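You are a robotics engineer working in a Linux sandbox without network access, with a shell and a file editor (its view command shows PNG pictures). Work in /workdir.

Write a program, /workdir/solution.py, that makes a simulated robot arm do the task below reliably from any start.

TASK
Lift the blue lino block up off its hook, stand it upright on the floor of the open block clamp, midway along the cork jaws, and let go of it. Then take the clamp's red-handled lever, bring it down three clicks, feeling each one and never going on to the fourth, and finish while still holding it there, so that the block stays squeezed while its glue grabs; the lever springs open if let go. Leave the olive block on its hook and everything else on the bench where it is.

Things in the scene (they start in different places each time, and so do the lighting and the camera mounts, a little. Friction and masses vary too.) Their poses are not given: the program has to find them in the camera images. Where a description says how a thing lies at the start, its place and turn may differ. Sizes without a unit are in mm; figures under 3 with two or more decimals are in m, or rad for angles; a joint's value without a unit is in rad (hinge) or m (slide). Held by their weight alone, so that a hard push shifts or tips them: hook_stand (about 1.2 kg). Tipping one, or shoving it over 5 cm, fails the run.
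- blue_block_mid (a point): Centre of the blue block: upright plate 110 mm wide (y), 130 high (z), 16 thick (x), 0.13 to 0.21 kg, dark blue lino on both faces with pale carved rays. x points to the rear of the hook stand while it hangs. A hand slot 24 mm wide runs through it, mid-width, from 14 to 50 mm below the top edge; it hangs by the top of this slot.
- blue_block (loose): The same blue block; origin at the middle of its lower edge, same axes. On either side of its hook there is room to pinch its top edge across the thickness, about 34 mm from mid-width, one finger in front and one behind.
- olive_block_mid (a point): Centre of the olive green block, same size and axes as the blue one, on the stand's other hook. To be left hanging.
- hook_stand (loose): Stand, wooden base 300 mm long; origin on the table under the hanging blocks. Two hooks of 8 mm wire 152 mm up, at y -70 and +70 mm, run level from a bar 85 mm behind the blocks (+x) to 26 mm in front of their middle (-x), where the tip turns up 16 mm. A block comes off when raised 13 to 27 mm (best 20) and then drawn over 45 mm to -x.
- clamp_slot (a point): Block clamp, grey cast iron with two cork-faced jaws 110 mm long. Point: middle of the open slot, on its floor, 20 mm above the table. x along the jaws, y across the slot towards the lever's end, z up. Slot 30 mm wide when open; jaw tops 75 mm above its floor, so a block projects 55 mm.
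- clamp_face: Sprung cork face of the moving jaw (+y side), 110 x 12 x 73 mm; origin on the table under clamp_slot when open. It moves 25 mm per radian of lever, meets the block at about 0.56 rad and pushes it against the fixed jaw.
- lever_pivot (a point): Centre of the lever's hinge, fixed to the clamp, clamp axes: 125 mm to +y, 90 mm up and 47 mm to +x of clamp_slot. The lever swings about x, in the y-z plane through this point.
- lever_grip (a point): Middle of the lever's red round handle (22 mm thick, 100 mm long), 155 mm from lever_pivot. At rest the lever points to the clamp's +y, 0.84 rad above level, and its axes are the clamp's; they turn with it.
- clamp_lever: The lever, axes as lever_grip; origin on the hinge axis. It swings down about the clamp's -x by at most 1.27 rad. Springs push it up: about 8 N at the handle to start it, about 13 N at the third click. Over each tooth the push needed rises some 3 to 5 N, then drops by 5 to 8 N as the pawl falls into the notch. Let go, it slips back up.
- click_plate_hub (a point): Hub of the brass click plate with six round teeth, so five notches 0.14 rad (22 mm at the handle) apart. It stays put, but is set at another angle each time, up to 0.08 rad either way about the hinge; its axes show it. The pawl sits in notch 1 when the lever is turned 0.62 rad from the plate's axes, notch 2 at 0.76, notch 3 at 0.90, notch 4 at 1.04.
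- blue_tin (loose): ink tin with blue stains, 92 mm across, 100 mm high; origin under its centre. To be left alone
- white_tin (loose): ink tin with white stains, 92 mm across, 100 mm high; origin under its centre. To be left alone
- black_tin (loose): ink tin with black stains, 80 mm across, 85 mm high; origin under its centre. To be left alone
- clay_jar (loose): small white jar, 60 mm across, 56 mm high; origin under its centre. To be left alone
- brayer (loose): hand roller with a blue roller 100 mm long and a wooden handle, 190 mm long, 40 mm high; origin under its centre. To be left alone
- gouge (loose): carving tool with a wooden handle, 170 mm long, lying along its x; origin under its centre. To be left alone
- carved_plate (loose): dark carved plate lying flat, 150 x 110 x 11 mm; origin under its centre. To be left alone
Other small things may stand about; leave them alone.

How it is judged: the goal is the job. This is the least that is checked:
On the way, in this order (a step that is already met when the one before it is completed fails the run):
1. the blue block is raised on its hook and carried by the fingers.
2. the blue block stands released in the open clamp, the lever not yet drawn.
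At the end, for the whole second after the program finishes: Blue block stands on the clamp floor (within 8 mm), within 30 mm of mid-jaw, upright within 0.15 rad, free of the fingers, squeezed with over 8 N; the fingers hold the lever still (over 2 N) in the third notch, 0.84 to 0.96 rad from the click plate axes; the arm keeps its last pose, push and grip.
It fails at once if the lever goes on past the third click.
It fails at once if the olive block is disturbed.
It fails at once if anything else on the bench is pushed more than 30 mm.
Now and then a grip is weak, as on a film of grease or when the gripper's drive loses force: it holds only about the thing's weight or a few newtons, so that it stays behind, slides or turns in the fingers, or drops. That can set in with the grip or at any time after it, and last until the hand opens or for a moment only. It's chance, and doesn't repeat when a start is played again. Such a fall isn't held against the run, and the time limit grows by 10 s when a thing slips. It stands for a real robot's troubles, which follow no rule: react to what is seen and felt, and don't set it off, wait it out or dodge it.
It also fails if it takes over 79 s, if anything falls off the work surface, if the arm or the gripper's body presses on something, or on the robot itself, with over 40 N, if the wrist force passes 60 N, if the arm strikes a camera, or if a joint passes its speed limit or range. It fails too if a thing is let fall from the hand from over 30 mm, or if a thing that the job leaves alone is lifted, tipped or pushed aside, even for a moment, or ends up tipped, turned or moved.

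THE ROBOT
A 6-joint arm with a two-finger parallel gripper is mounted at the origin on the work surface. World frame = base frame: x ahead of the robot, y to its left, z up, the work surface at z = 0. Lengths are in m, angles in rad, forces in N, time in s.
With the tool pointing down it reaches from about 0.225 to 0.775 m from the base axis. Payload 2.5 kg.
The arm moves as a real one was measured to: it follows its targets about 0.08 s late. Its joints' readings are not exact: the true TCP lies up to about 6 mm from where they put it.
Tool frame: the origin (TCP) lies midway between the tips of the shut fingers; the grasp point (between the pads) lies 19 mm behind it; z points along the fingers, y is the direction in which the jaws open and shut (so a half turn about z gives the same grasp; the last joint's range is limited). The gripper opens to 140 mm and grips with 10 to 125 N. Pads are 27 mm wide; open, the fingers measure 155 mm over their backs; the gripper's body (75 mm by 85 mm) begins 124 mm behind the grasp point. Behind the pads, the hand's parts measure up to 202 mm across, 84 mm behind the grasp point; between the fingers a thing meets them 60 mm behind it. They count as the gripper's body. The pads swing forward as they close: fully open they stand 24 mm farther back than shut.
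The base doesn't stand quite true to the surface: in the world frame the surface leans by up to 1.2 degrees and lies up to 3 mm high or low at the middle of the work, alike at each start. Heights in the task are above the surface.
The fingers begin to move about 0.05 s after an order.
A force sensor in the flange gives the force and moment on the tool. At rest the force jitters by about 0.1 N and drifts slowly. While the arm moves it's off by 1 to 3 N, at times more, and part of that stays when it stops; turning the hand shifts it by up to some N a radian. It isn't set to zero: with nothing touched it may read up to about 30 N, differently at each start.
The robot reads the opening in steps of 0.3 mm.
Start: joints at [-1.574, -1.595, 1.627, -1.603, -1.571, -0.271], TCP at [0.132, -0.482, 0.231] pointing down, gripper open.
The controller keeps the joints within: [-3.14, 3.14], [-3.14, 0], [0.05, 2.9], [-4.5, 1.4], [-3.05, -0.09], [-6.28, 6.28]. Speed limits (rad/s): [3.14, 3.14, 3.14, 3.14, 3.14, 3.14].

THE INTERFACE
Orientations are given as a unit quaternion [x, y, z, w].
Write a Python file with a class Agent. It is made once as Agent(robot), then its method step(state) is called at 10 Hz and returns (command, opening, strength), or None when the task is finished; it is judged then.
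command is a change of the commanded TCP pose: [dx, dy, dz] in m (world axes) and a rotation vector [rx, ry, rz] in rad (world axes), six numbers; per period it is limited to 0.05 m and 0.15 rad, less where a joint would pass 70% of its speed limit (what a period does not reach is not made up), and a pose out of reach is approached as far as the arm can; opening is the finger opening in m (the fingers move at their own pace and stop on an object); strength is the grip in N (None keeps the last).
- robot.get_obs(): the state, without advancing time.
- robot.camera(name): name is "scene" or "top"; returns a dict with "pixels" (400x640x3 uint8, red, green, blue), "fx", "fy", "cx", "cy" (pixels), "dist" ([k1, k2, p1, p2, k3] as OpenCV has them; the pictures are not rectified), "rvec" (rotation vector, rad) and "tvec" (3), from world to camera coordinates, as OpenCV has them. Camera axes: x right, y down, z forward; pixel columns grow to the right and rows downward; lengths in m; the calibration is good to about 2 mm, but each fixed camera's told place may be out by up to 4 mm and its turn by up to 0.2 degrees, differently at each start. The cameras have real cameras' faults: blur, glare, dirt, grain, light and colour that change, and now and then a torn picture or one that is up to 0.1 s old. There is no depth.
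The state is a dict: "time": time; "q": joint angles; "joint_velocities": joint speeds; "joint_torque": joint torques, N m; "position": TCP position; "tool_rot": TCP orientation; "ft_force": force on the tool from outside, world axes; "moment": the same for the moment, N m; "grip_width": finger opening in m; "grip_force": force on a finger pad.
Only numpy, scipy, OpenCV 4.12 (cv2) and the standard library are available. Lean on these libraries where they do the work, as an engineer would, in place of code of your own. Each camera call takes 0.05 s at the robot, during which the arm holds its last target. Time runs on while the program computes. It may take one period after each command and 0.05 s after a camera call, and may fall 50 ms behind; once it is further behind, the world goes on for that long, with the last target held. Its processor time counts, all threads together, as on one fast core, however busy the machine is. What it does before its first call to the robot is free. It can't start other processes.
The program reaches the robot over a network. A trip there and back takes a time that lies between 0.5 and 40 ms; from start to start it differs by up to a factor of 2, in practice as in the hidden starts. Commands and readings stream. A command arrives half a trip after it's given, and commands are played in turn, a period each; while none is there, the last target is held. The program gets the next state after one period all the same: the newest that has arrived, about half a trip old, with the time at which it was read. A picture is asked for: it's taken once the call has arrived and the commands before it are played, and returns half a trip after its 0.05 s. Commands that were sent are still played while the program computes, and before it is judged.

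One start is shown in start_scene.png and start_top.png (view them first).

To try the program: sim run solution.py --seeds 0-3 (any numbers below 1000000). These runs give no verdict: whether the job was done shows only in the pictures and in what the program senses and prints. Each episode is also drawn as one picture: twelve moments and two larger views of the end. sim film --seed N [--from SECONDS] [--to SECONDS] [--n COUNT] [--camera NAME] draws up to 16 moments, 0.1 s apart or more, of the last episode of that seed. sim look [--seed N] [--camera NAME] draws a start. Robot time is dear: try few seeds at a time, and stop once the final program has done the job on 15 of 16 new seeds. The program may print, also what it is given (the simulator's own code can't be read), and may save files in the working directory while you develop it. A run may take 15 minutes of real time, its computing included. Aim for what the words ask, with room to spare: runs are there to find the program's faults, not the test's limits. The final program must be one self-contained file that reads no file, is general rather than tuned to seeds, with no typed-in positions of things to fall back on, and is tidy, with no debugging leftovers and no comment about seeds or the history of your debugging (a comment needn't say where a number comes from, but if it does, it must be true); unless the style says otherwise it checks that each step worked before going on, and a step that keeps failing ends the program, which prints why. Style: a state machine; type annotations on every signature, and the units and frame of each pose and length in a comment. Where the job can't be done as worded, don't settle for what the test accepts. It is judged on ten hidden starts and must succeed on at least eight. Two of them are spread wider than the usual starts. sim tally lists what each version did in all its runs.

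View /workdir/start_scene.png

View /workdir/start_top.png

```bash
cd /workdir; ls -la; sim --help; sim run --help; sim look --help; sim film --help; nproc; python3 -V; python3 -c "import matplotlib; print(matplotlib.__version__)"
```

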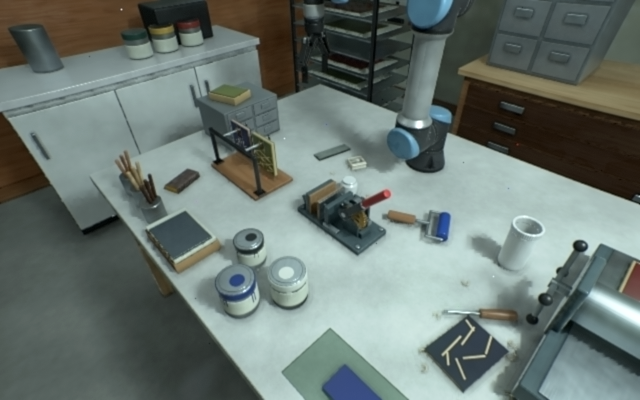

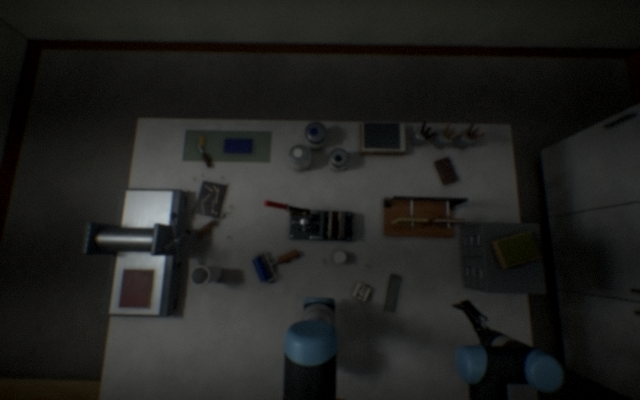

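```text
total 620
drwxr-xr-x  3 agent agent   4096 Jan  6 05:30 .
drwxr-xr-x 23 root  root    4096 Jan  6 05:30 ..
drwxr-xr-x  2 agent agent   4096 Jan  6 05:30 pics
-rw-r--r--  1 agent agent 318126 Jan  1  1970 start_scene.png
-rw-r--r--  1 agent agent 302399 Jan  1  1970 start_top.png
usage: sim [-h] {run,look,film,tally} ...

positional arguments:
  {run,look,film,tally}

options:
  -h, --help            show this help message and exit
usage: sim run [-h] [--seeds SEEDS] [--film] program

positional arguments:
  program

options:
  -h, --help     show this help message and exit
  --seeds SEEDS
  --film
usage: sim look [-h] [--seed SEED] [--camera CAMERA]

options:
  -h, --help       show this help message and exit
  --seed SEED
  --camera CAMERA
usage: sim film [-h] [--seed SEED] [--from START] [--to STOP] [--n N]
                [--camera CAMERA]

options:
  -h, --help       show this help message and exit
  --seed SEED
  --from START
  --to STOP
  --n N
  --camera CAMERA
4
Python 3.13.15
Traceback (most recent call last):
  File "<string>", line 1, in <module>
    import matplotlib; print(matplotlib.__version__)
    ^^^^^^^^^^^^^^^^^
ModuleNotFoundError: No module named 'matplotlib'
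```

```bash
cd /workdir; mkdir -p data; cat > grab.py <<'E'
import numpy as np, pickle, time, os
class Agent:
    def __init__(s, robot):
        s.r=robot
    def step(s, st):
        d={'state':st,'scene':[],'top':[]}
        for i in range(4):
            for c in ('scene','top'):
                d[c].append(s.r.camera(c))
        n=len([f for f in os.listdir('/workdir/data') if f.startswith('g')])
        pickle.dump(d,open(f'/workdir/data/g{n}.pkl','wb'))
        print(n,st)
        for c in ('scene','top'): print({k:v for k,v in d[c][0].items() if k!='pixels'})
        return None
E
time sim run grab.py --seeds 0-0; ls data pics; sim look --seed 1; ls pics
```

```text
seed 0: ran (1.92 s)
  peaks (forces smoothed over 0.04 s; joint_speed as a share of its limit): {'wrist_N': 0.02, 'joint_speed': 0.0}
  printed:
    0 {'time': 0.0, 'q': array([-1.574316, -1.594512,  1.627236, -1.603488, -1.5708  , -0.271344]), 'joint_velocities': array([ 1.89347730e-04, -2.20275833e-04, -1.64199832e-03,  4.26619170e-04,
           -1.10164920e-03,  3.10424957e-05]), 'joint_torque': array([ 4.00095466e-01, -2.23624766e+01, -2.36794647e+01, -2.66998655e+00,
            1.91707445e-02,  1.86118610e-02]), 'position': array([ 0.13230248, -0.48216944,  0.23118574]), 'tool_rot': array([ 7.95183613e-01, -6.06368718e-01, -1.12200270e-05, -1.17787742e-05]), 'ft_force': array([  8.97040722,  16.8856811 , -28.26084102]), 'moment': array([ 0.57364509, -0.03699619,  0.16049527]), 'grip_force': 0.0, 'grip_width': 0.140112}
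    {'fx': 352.43333333333334, 'fy': 352.43333333333334, 'cx': 319.5, 'cy': 199.5, 'dist': array([-0.05,  0.06,  0.  ,  0.  ,  0.  ]), 'rvec': array([ 0.92652839,  2.39970408, -1.1276872 ]), 'tvec': array([ 0.39053049, -0.12431419,  1.378689  ])}
    {'fx': 290.20000000000005, 'fy': 290.20000000000005, 'cx': 323.3888888888889, 'cy': 203.01111111111112, 'dist': array([0., 0., 0., 0., 0.]), 'rvec': array([ 2.12648683, -2.13907997,  0.1813449 ]), 'tvec': array([-0.00489994,  0.57289094,  1.19116858])}
1 run
data:
g0.pkl

pics:
picture: /workdir/pics/look_1.png
look_1.png

real	0m4.944s
user	0m0.025s
sys	0m0.000s
```

```bash
cd /workdir; cat > grab.py <<'E'
import numpy as np, pickle, time, os
class Agent:
    def __init__(s, robot):
        s.r=robot
    def step(s, st):
        d={'state':st,'scene':[],'top':[]}
        for i in range(5):
            for c in ('scene','top'):
                d[c].append(s.r.camera(c))
        n=len([f for f in os.listdir('/workdir/data') if f.startswith('g')])
        pickle.dump(d,open(f'/workdir/data/g{n}.pkl','wb'))
        print(n)
        return None
E
sim run grab.py --seeds 1-11 | grep -v peaks; ls pics
cat > v.py <<'E'
import pickle,numpy as np,cv2
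def load(n): return pickle.load(open(f'data/g{n}.pkl','rb'))
def avg(L): return np.median([c['pixels'] for c in L],0)
if __name__=='__main__':
  for c in ('scene','top'):
    ims=[]
    for n in range(12):
        d=load(n); im=avg(d[c]); cam=d[c][0]
        R=cv2.Rodrigues(cam['rvec'])[0]; print(c,n,(-R.T@cam['tvec']).round(3),cam['rvec'].round(3),cam['fx'])
        ims.append(im[...,::-1].astype(np.uint8))
    cv2.imwrite(f'pics/all_{c}.png',np.vstack([np.hstack(ims[i*3:i*3+3]) for i in range(4)]))
E
python3 v.py
```

View /workdir/pics/all_scene.png

View /workdir/pics/all_top.png

```text
seed 1: ran (1.97 s)
  printed:
    1
seed 2: ran (1.98 s)
  printed:
    3
seed 3: ran (1.97 s)
  printed:
    2
seed 4: ran (2.04 s)
  printed:
    4
seed 5: ran (1.96 s)
  printed:
    6
seed 6: ran (2.07 s)
  printed:
    8
seed 7: ran (2.11 s)
  printed:
    7
seed 8: ran (1.99 s)
  printed:
    5
seed 9: ran (2.1 s)
  printed:
    10
seed 10: ran (2.09 s)
  printed:
    11
seed 11: ran (1.97 s)
  printed:
    9
11 run
look_1.png
scene 0 [1.078 0.565 0.766] [ 0.927  2.4   -1.128] 352.43333333333334
scene 1 [1.08  0.543 0.729] [ 0.958  2.368 -1.131] 352.43333333333334
scene 2 [1.097 0.554 0.754] [ 0.949  2.388 -1.142] 352.43333333333334
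scene 3 [1.098 0.57  0.753] [ 0.953  2.389 -1.164] 352.43333333333334
scene 4 [1.094 0.579 0.752] [ 0.966  2.357 -1.155] 352.43333333333334
scene 5 [1.11  0.563 0.727] [ 0.962  2.327 -1.2  ] 352.43333333333334
scene 6 [1.084 0.552 0.753] [ 0.889  2.401 -1.14 ] 352.43333333333334
scene 7 [1.072 0.546 0.728] [ 0.951  2.384 -1.169] 352.43333333333334
scene 8 [1.079 0.558 0.759] [ 0.949  2.389 -1.127] 352.43333333333334
scene 9 [1.073 0.581 0.753] [ 0.917  2.391 -1.153] 352.43333333333334
scene 10 [1.087 0.571 0.739] [ 0.912  2.382 -1.167] 352.43333333333334
scene 11 [1.081 0.568 0.751] [ 0.917  2.417 -1.133] 352.43333333333334
top 0 [ 0.363 -0.008  1.271] [ 2.126 -2.139  0.181] 290.20000000000005
top 1 [0.349 0.002 1.294] [ 2.105 -2.148  0.186] 290.20000000000005
top 2 [0.372 0.003 1.298] [ 2.165 -2.118  0.14 ] 290.20000000000005
top 3 [0.359 0.02  1.297] [ 2.161 -2.124  0.211] 290.20000000000005
top 4 [ 0.35  -0.011  1.298] [ 2.132 -2.108  0.173] 290.20000000000005
top 5 [0.38  0.012 1.287] [ 2.181 -2.125  0.191] 290.20000000000005
top 6 [0.358 0.015 1.285] [ 2.128 -2.156  0.194] 290.20000000000005
top 7 [ 0.346 -0.006  1.277] [ 2.147 -2.09   0.174] 290.20000000000005
top 8 [ 0.386 -0.012  1.285] [ 2.154 -2.129  0.163] 290.20000000000005
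top 9 [ 0.356 -0.005  1.303] [ 2.117 -2.134  0.162] 290.20000000000005
top 10 [3.570e-01 1.000e-03 1.297e+00] [ 2.1   -2.156  0.189] 290.20000000000005
top 11 [ 0.385 -0.006  1.303] [ 2.185 -2.13   0.148] 290.20000000000005
```

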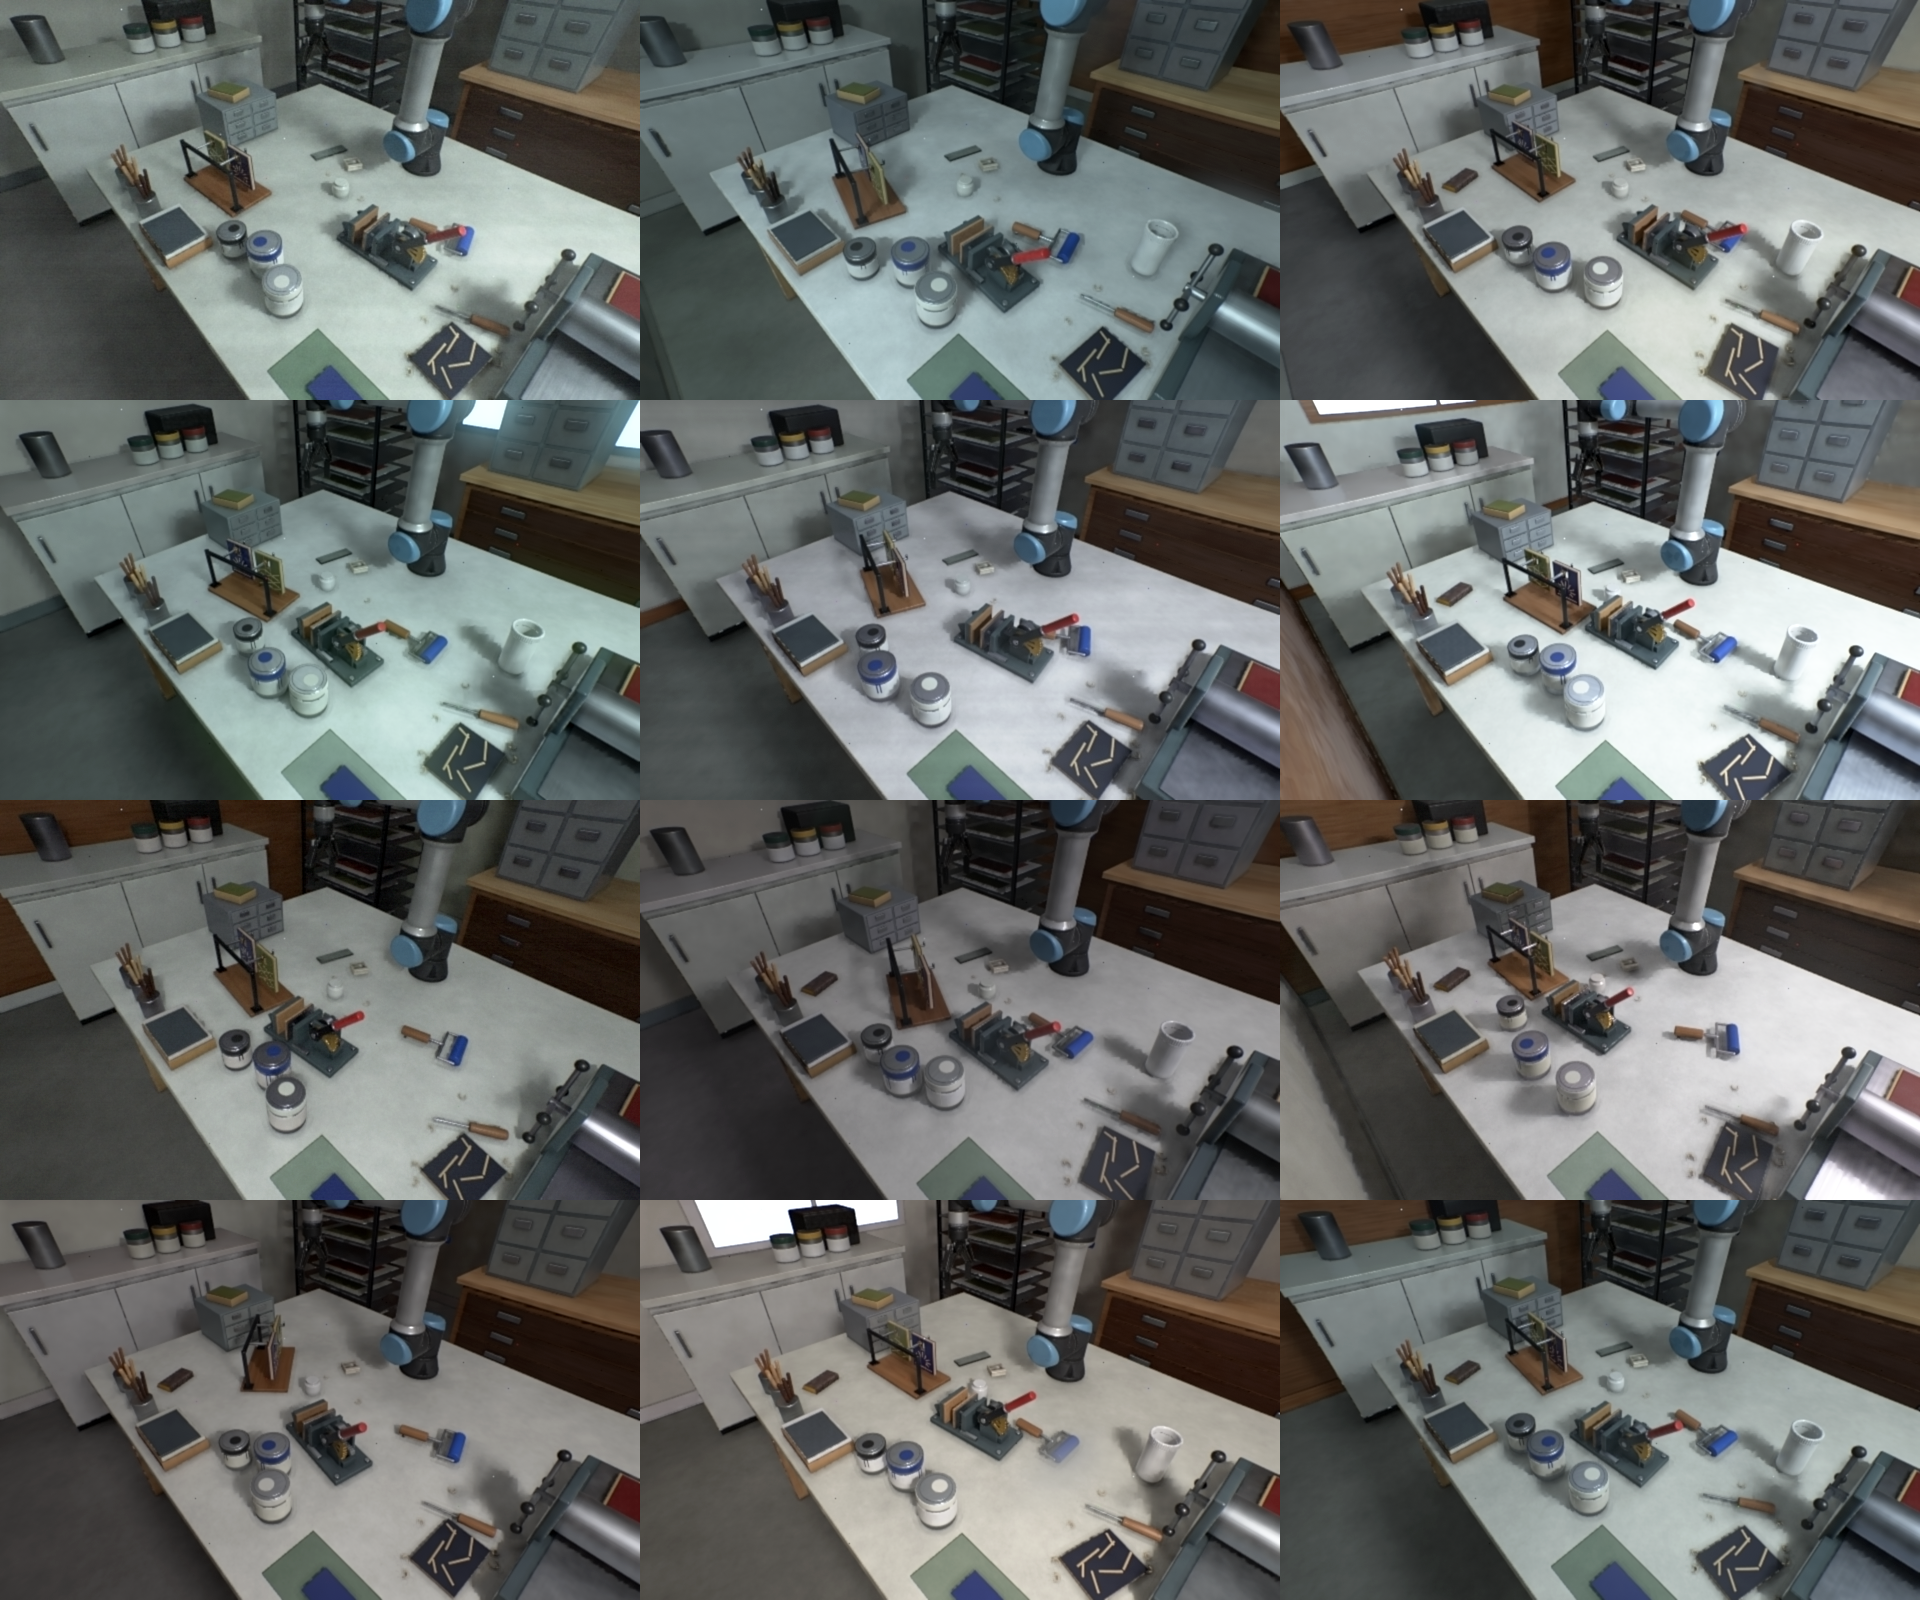

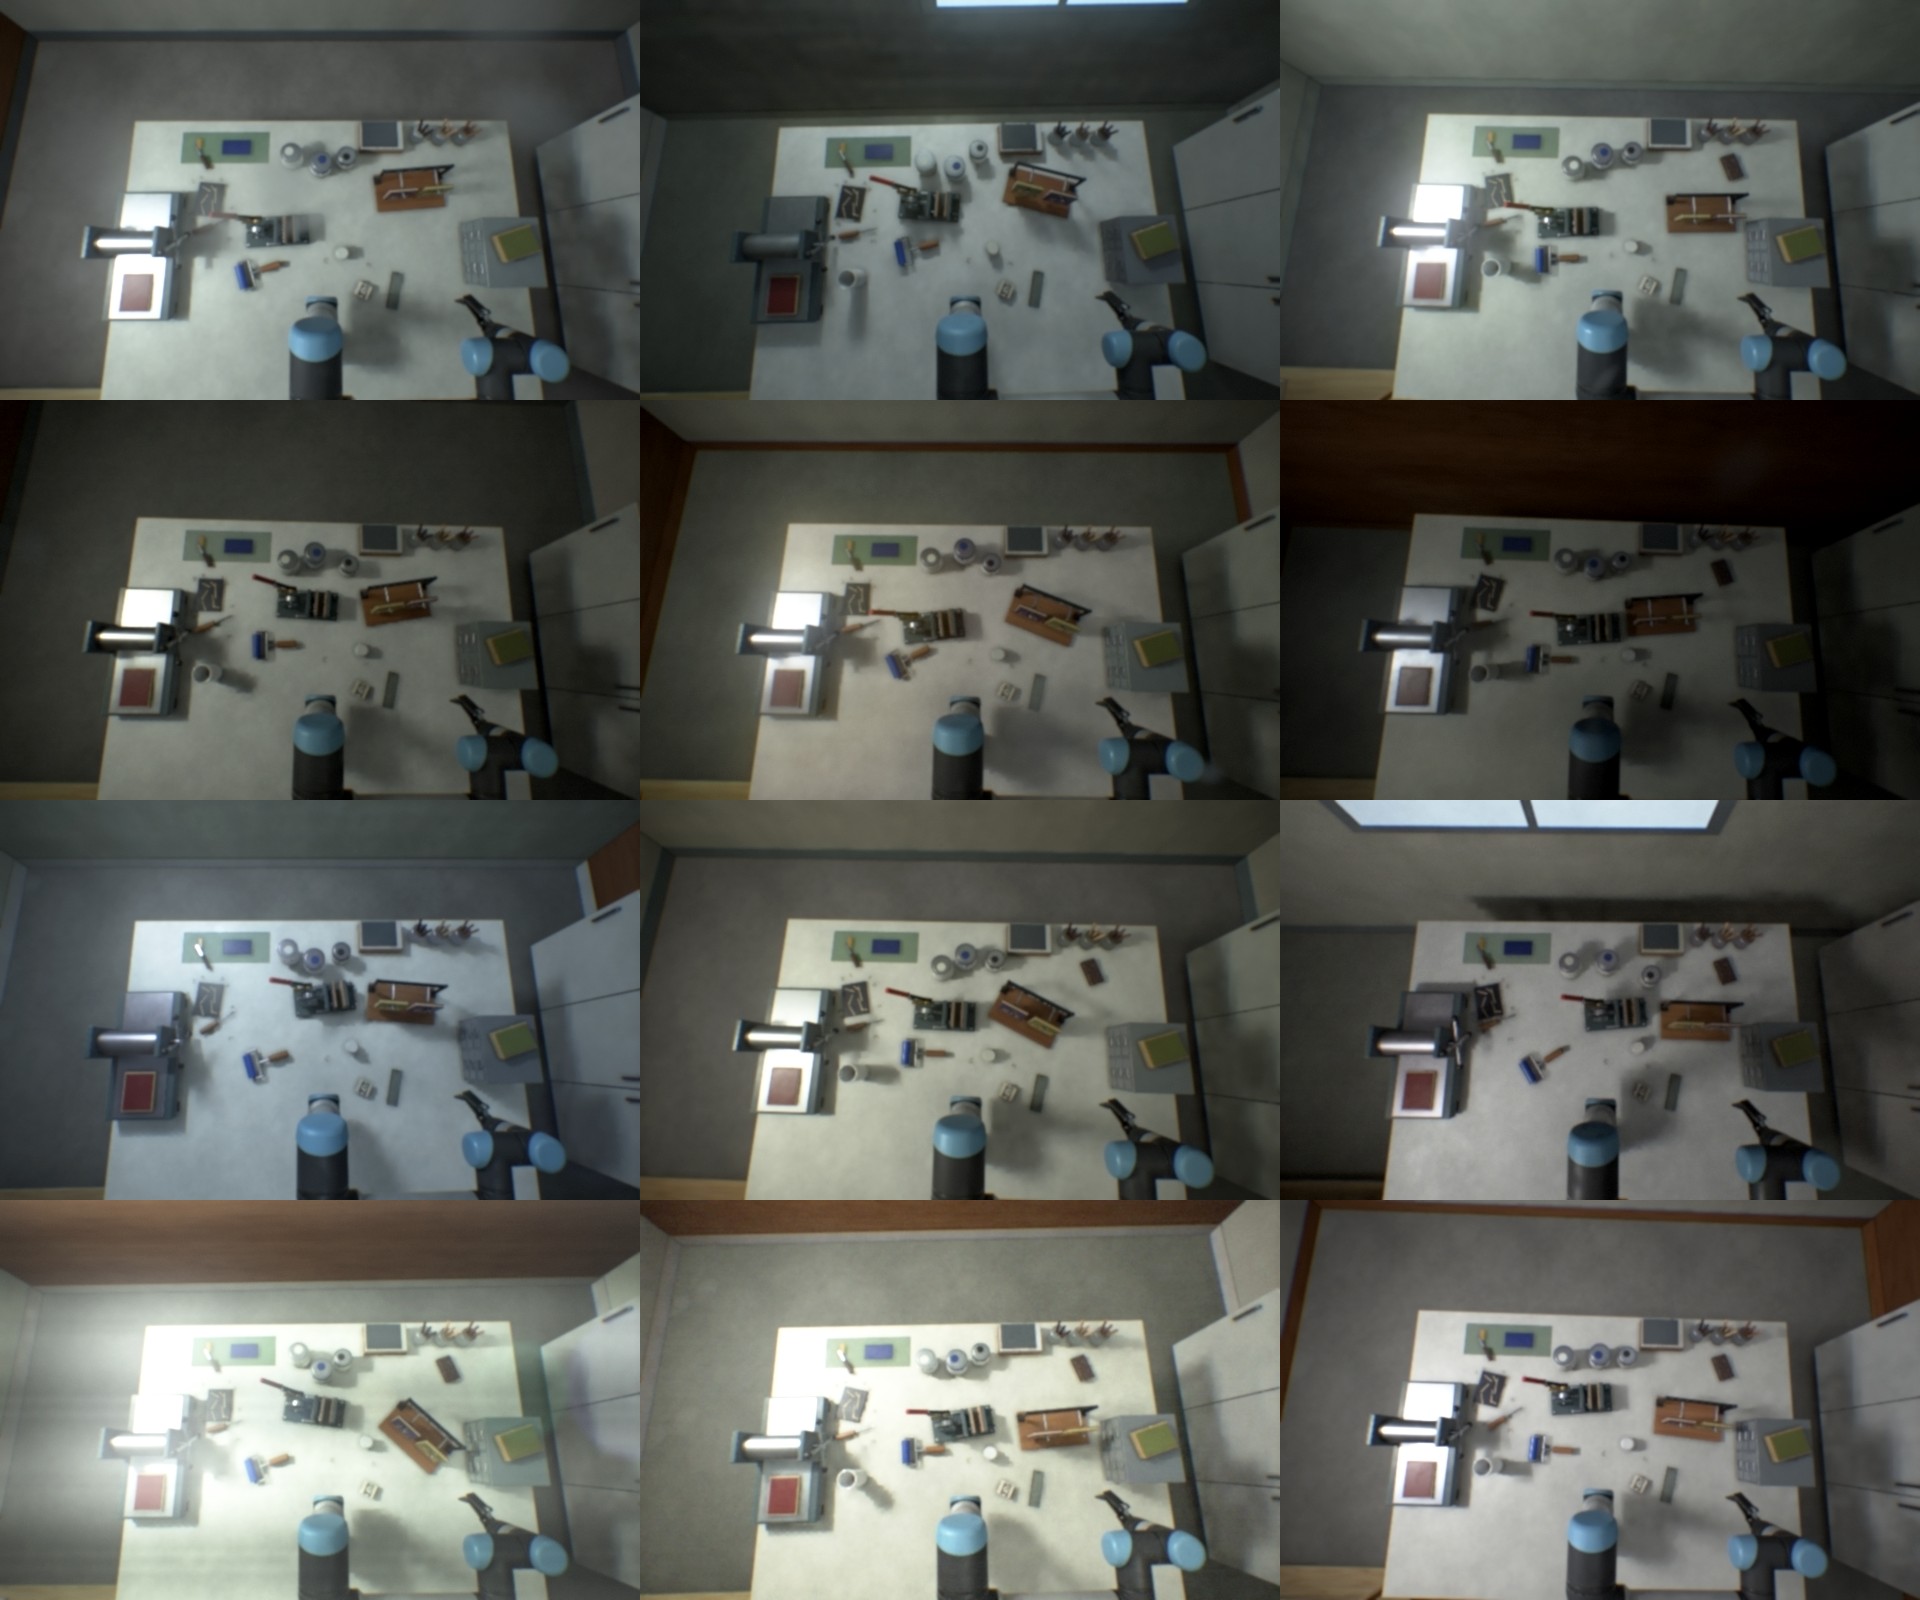

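```bash
cd /workdir; cat > z.py <<'E'
from v import *
def crop(im,cx,cy,w,h,s):
    c=im[cy-h//2:cy+h//2,cx-w//2:cx+w//2]; c=np.clip(c*230/np.percentile(c,95),0,255); c=255*(c/255)**.8
    return cv2.resize(c[...,::-1].astype(np.uint8),None,fx=s,fy=s,interpolation=cv2.INTER_CUBIC)
A=[crop(avg(load(n)['scene']),x,y,150,120,6) for n,x,y in [(0,400,245),(5,360,230),(10,345,225),(9,330,245)]]
cv2.imwrite('pics/a.png',np.vstack([np.hstack(A[:2]),np.hstack(A[2:])]))
A=[crop(avg(load(n)['scene']),x,y,120,110,5) for n,x,y in [(0,228,170),(5,268,188),(10,268,155),(9,268,152),(1,228,180),(3,250,180)]]
cv2.imwrite('pics/b.png',np.vstack([np.hstack(A[:3]),np.hstack(A[3:])]))
A=[crop(avg(load(n)['top']),x,y,260,90,7) for n,x,y in [(2,345,215),(7,345,215),(10,360,222)]]
cv2.imwrite('pics/c.png',np.vstack(A))
E
python3 z.py
```

View /workdir/pics/a.png

View /workdir/pics/b.png

View /workdir/pics/c.png

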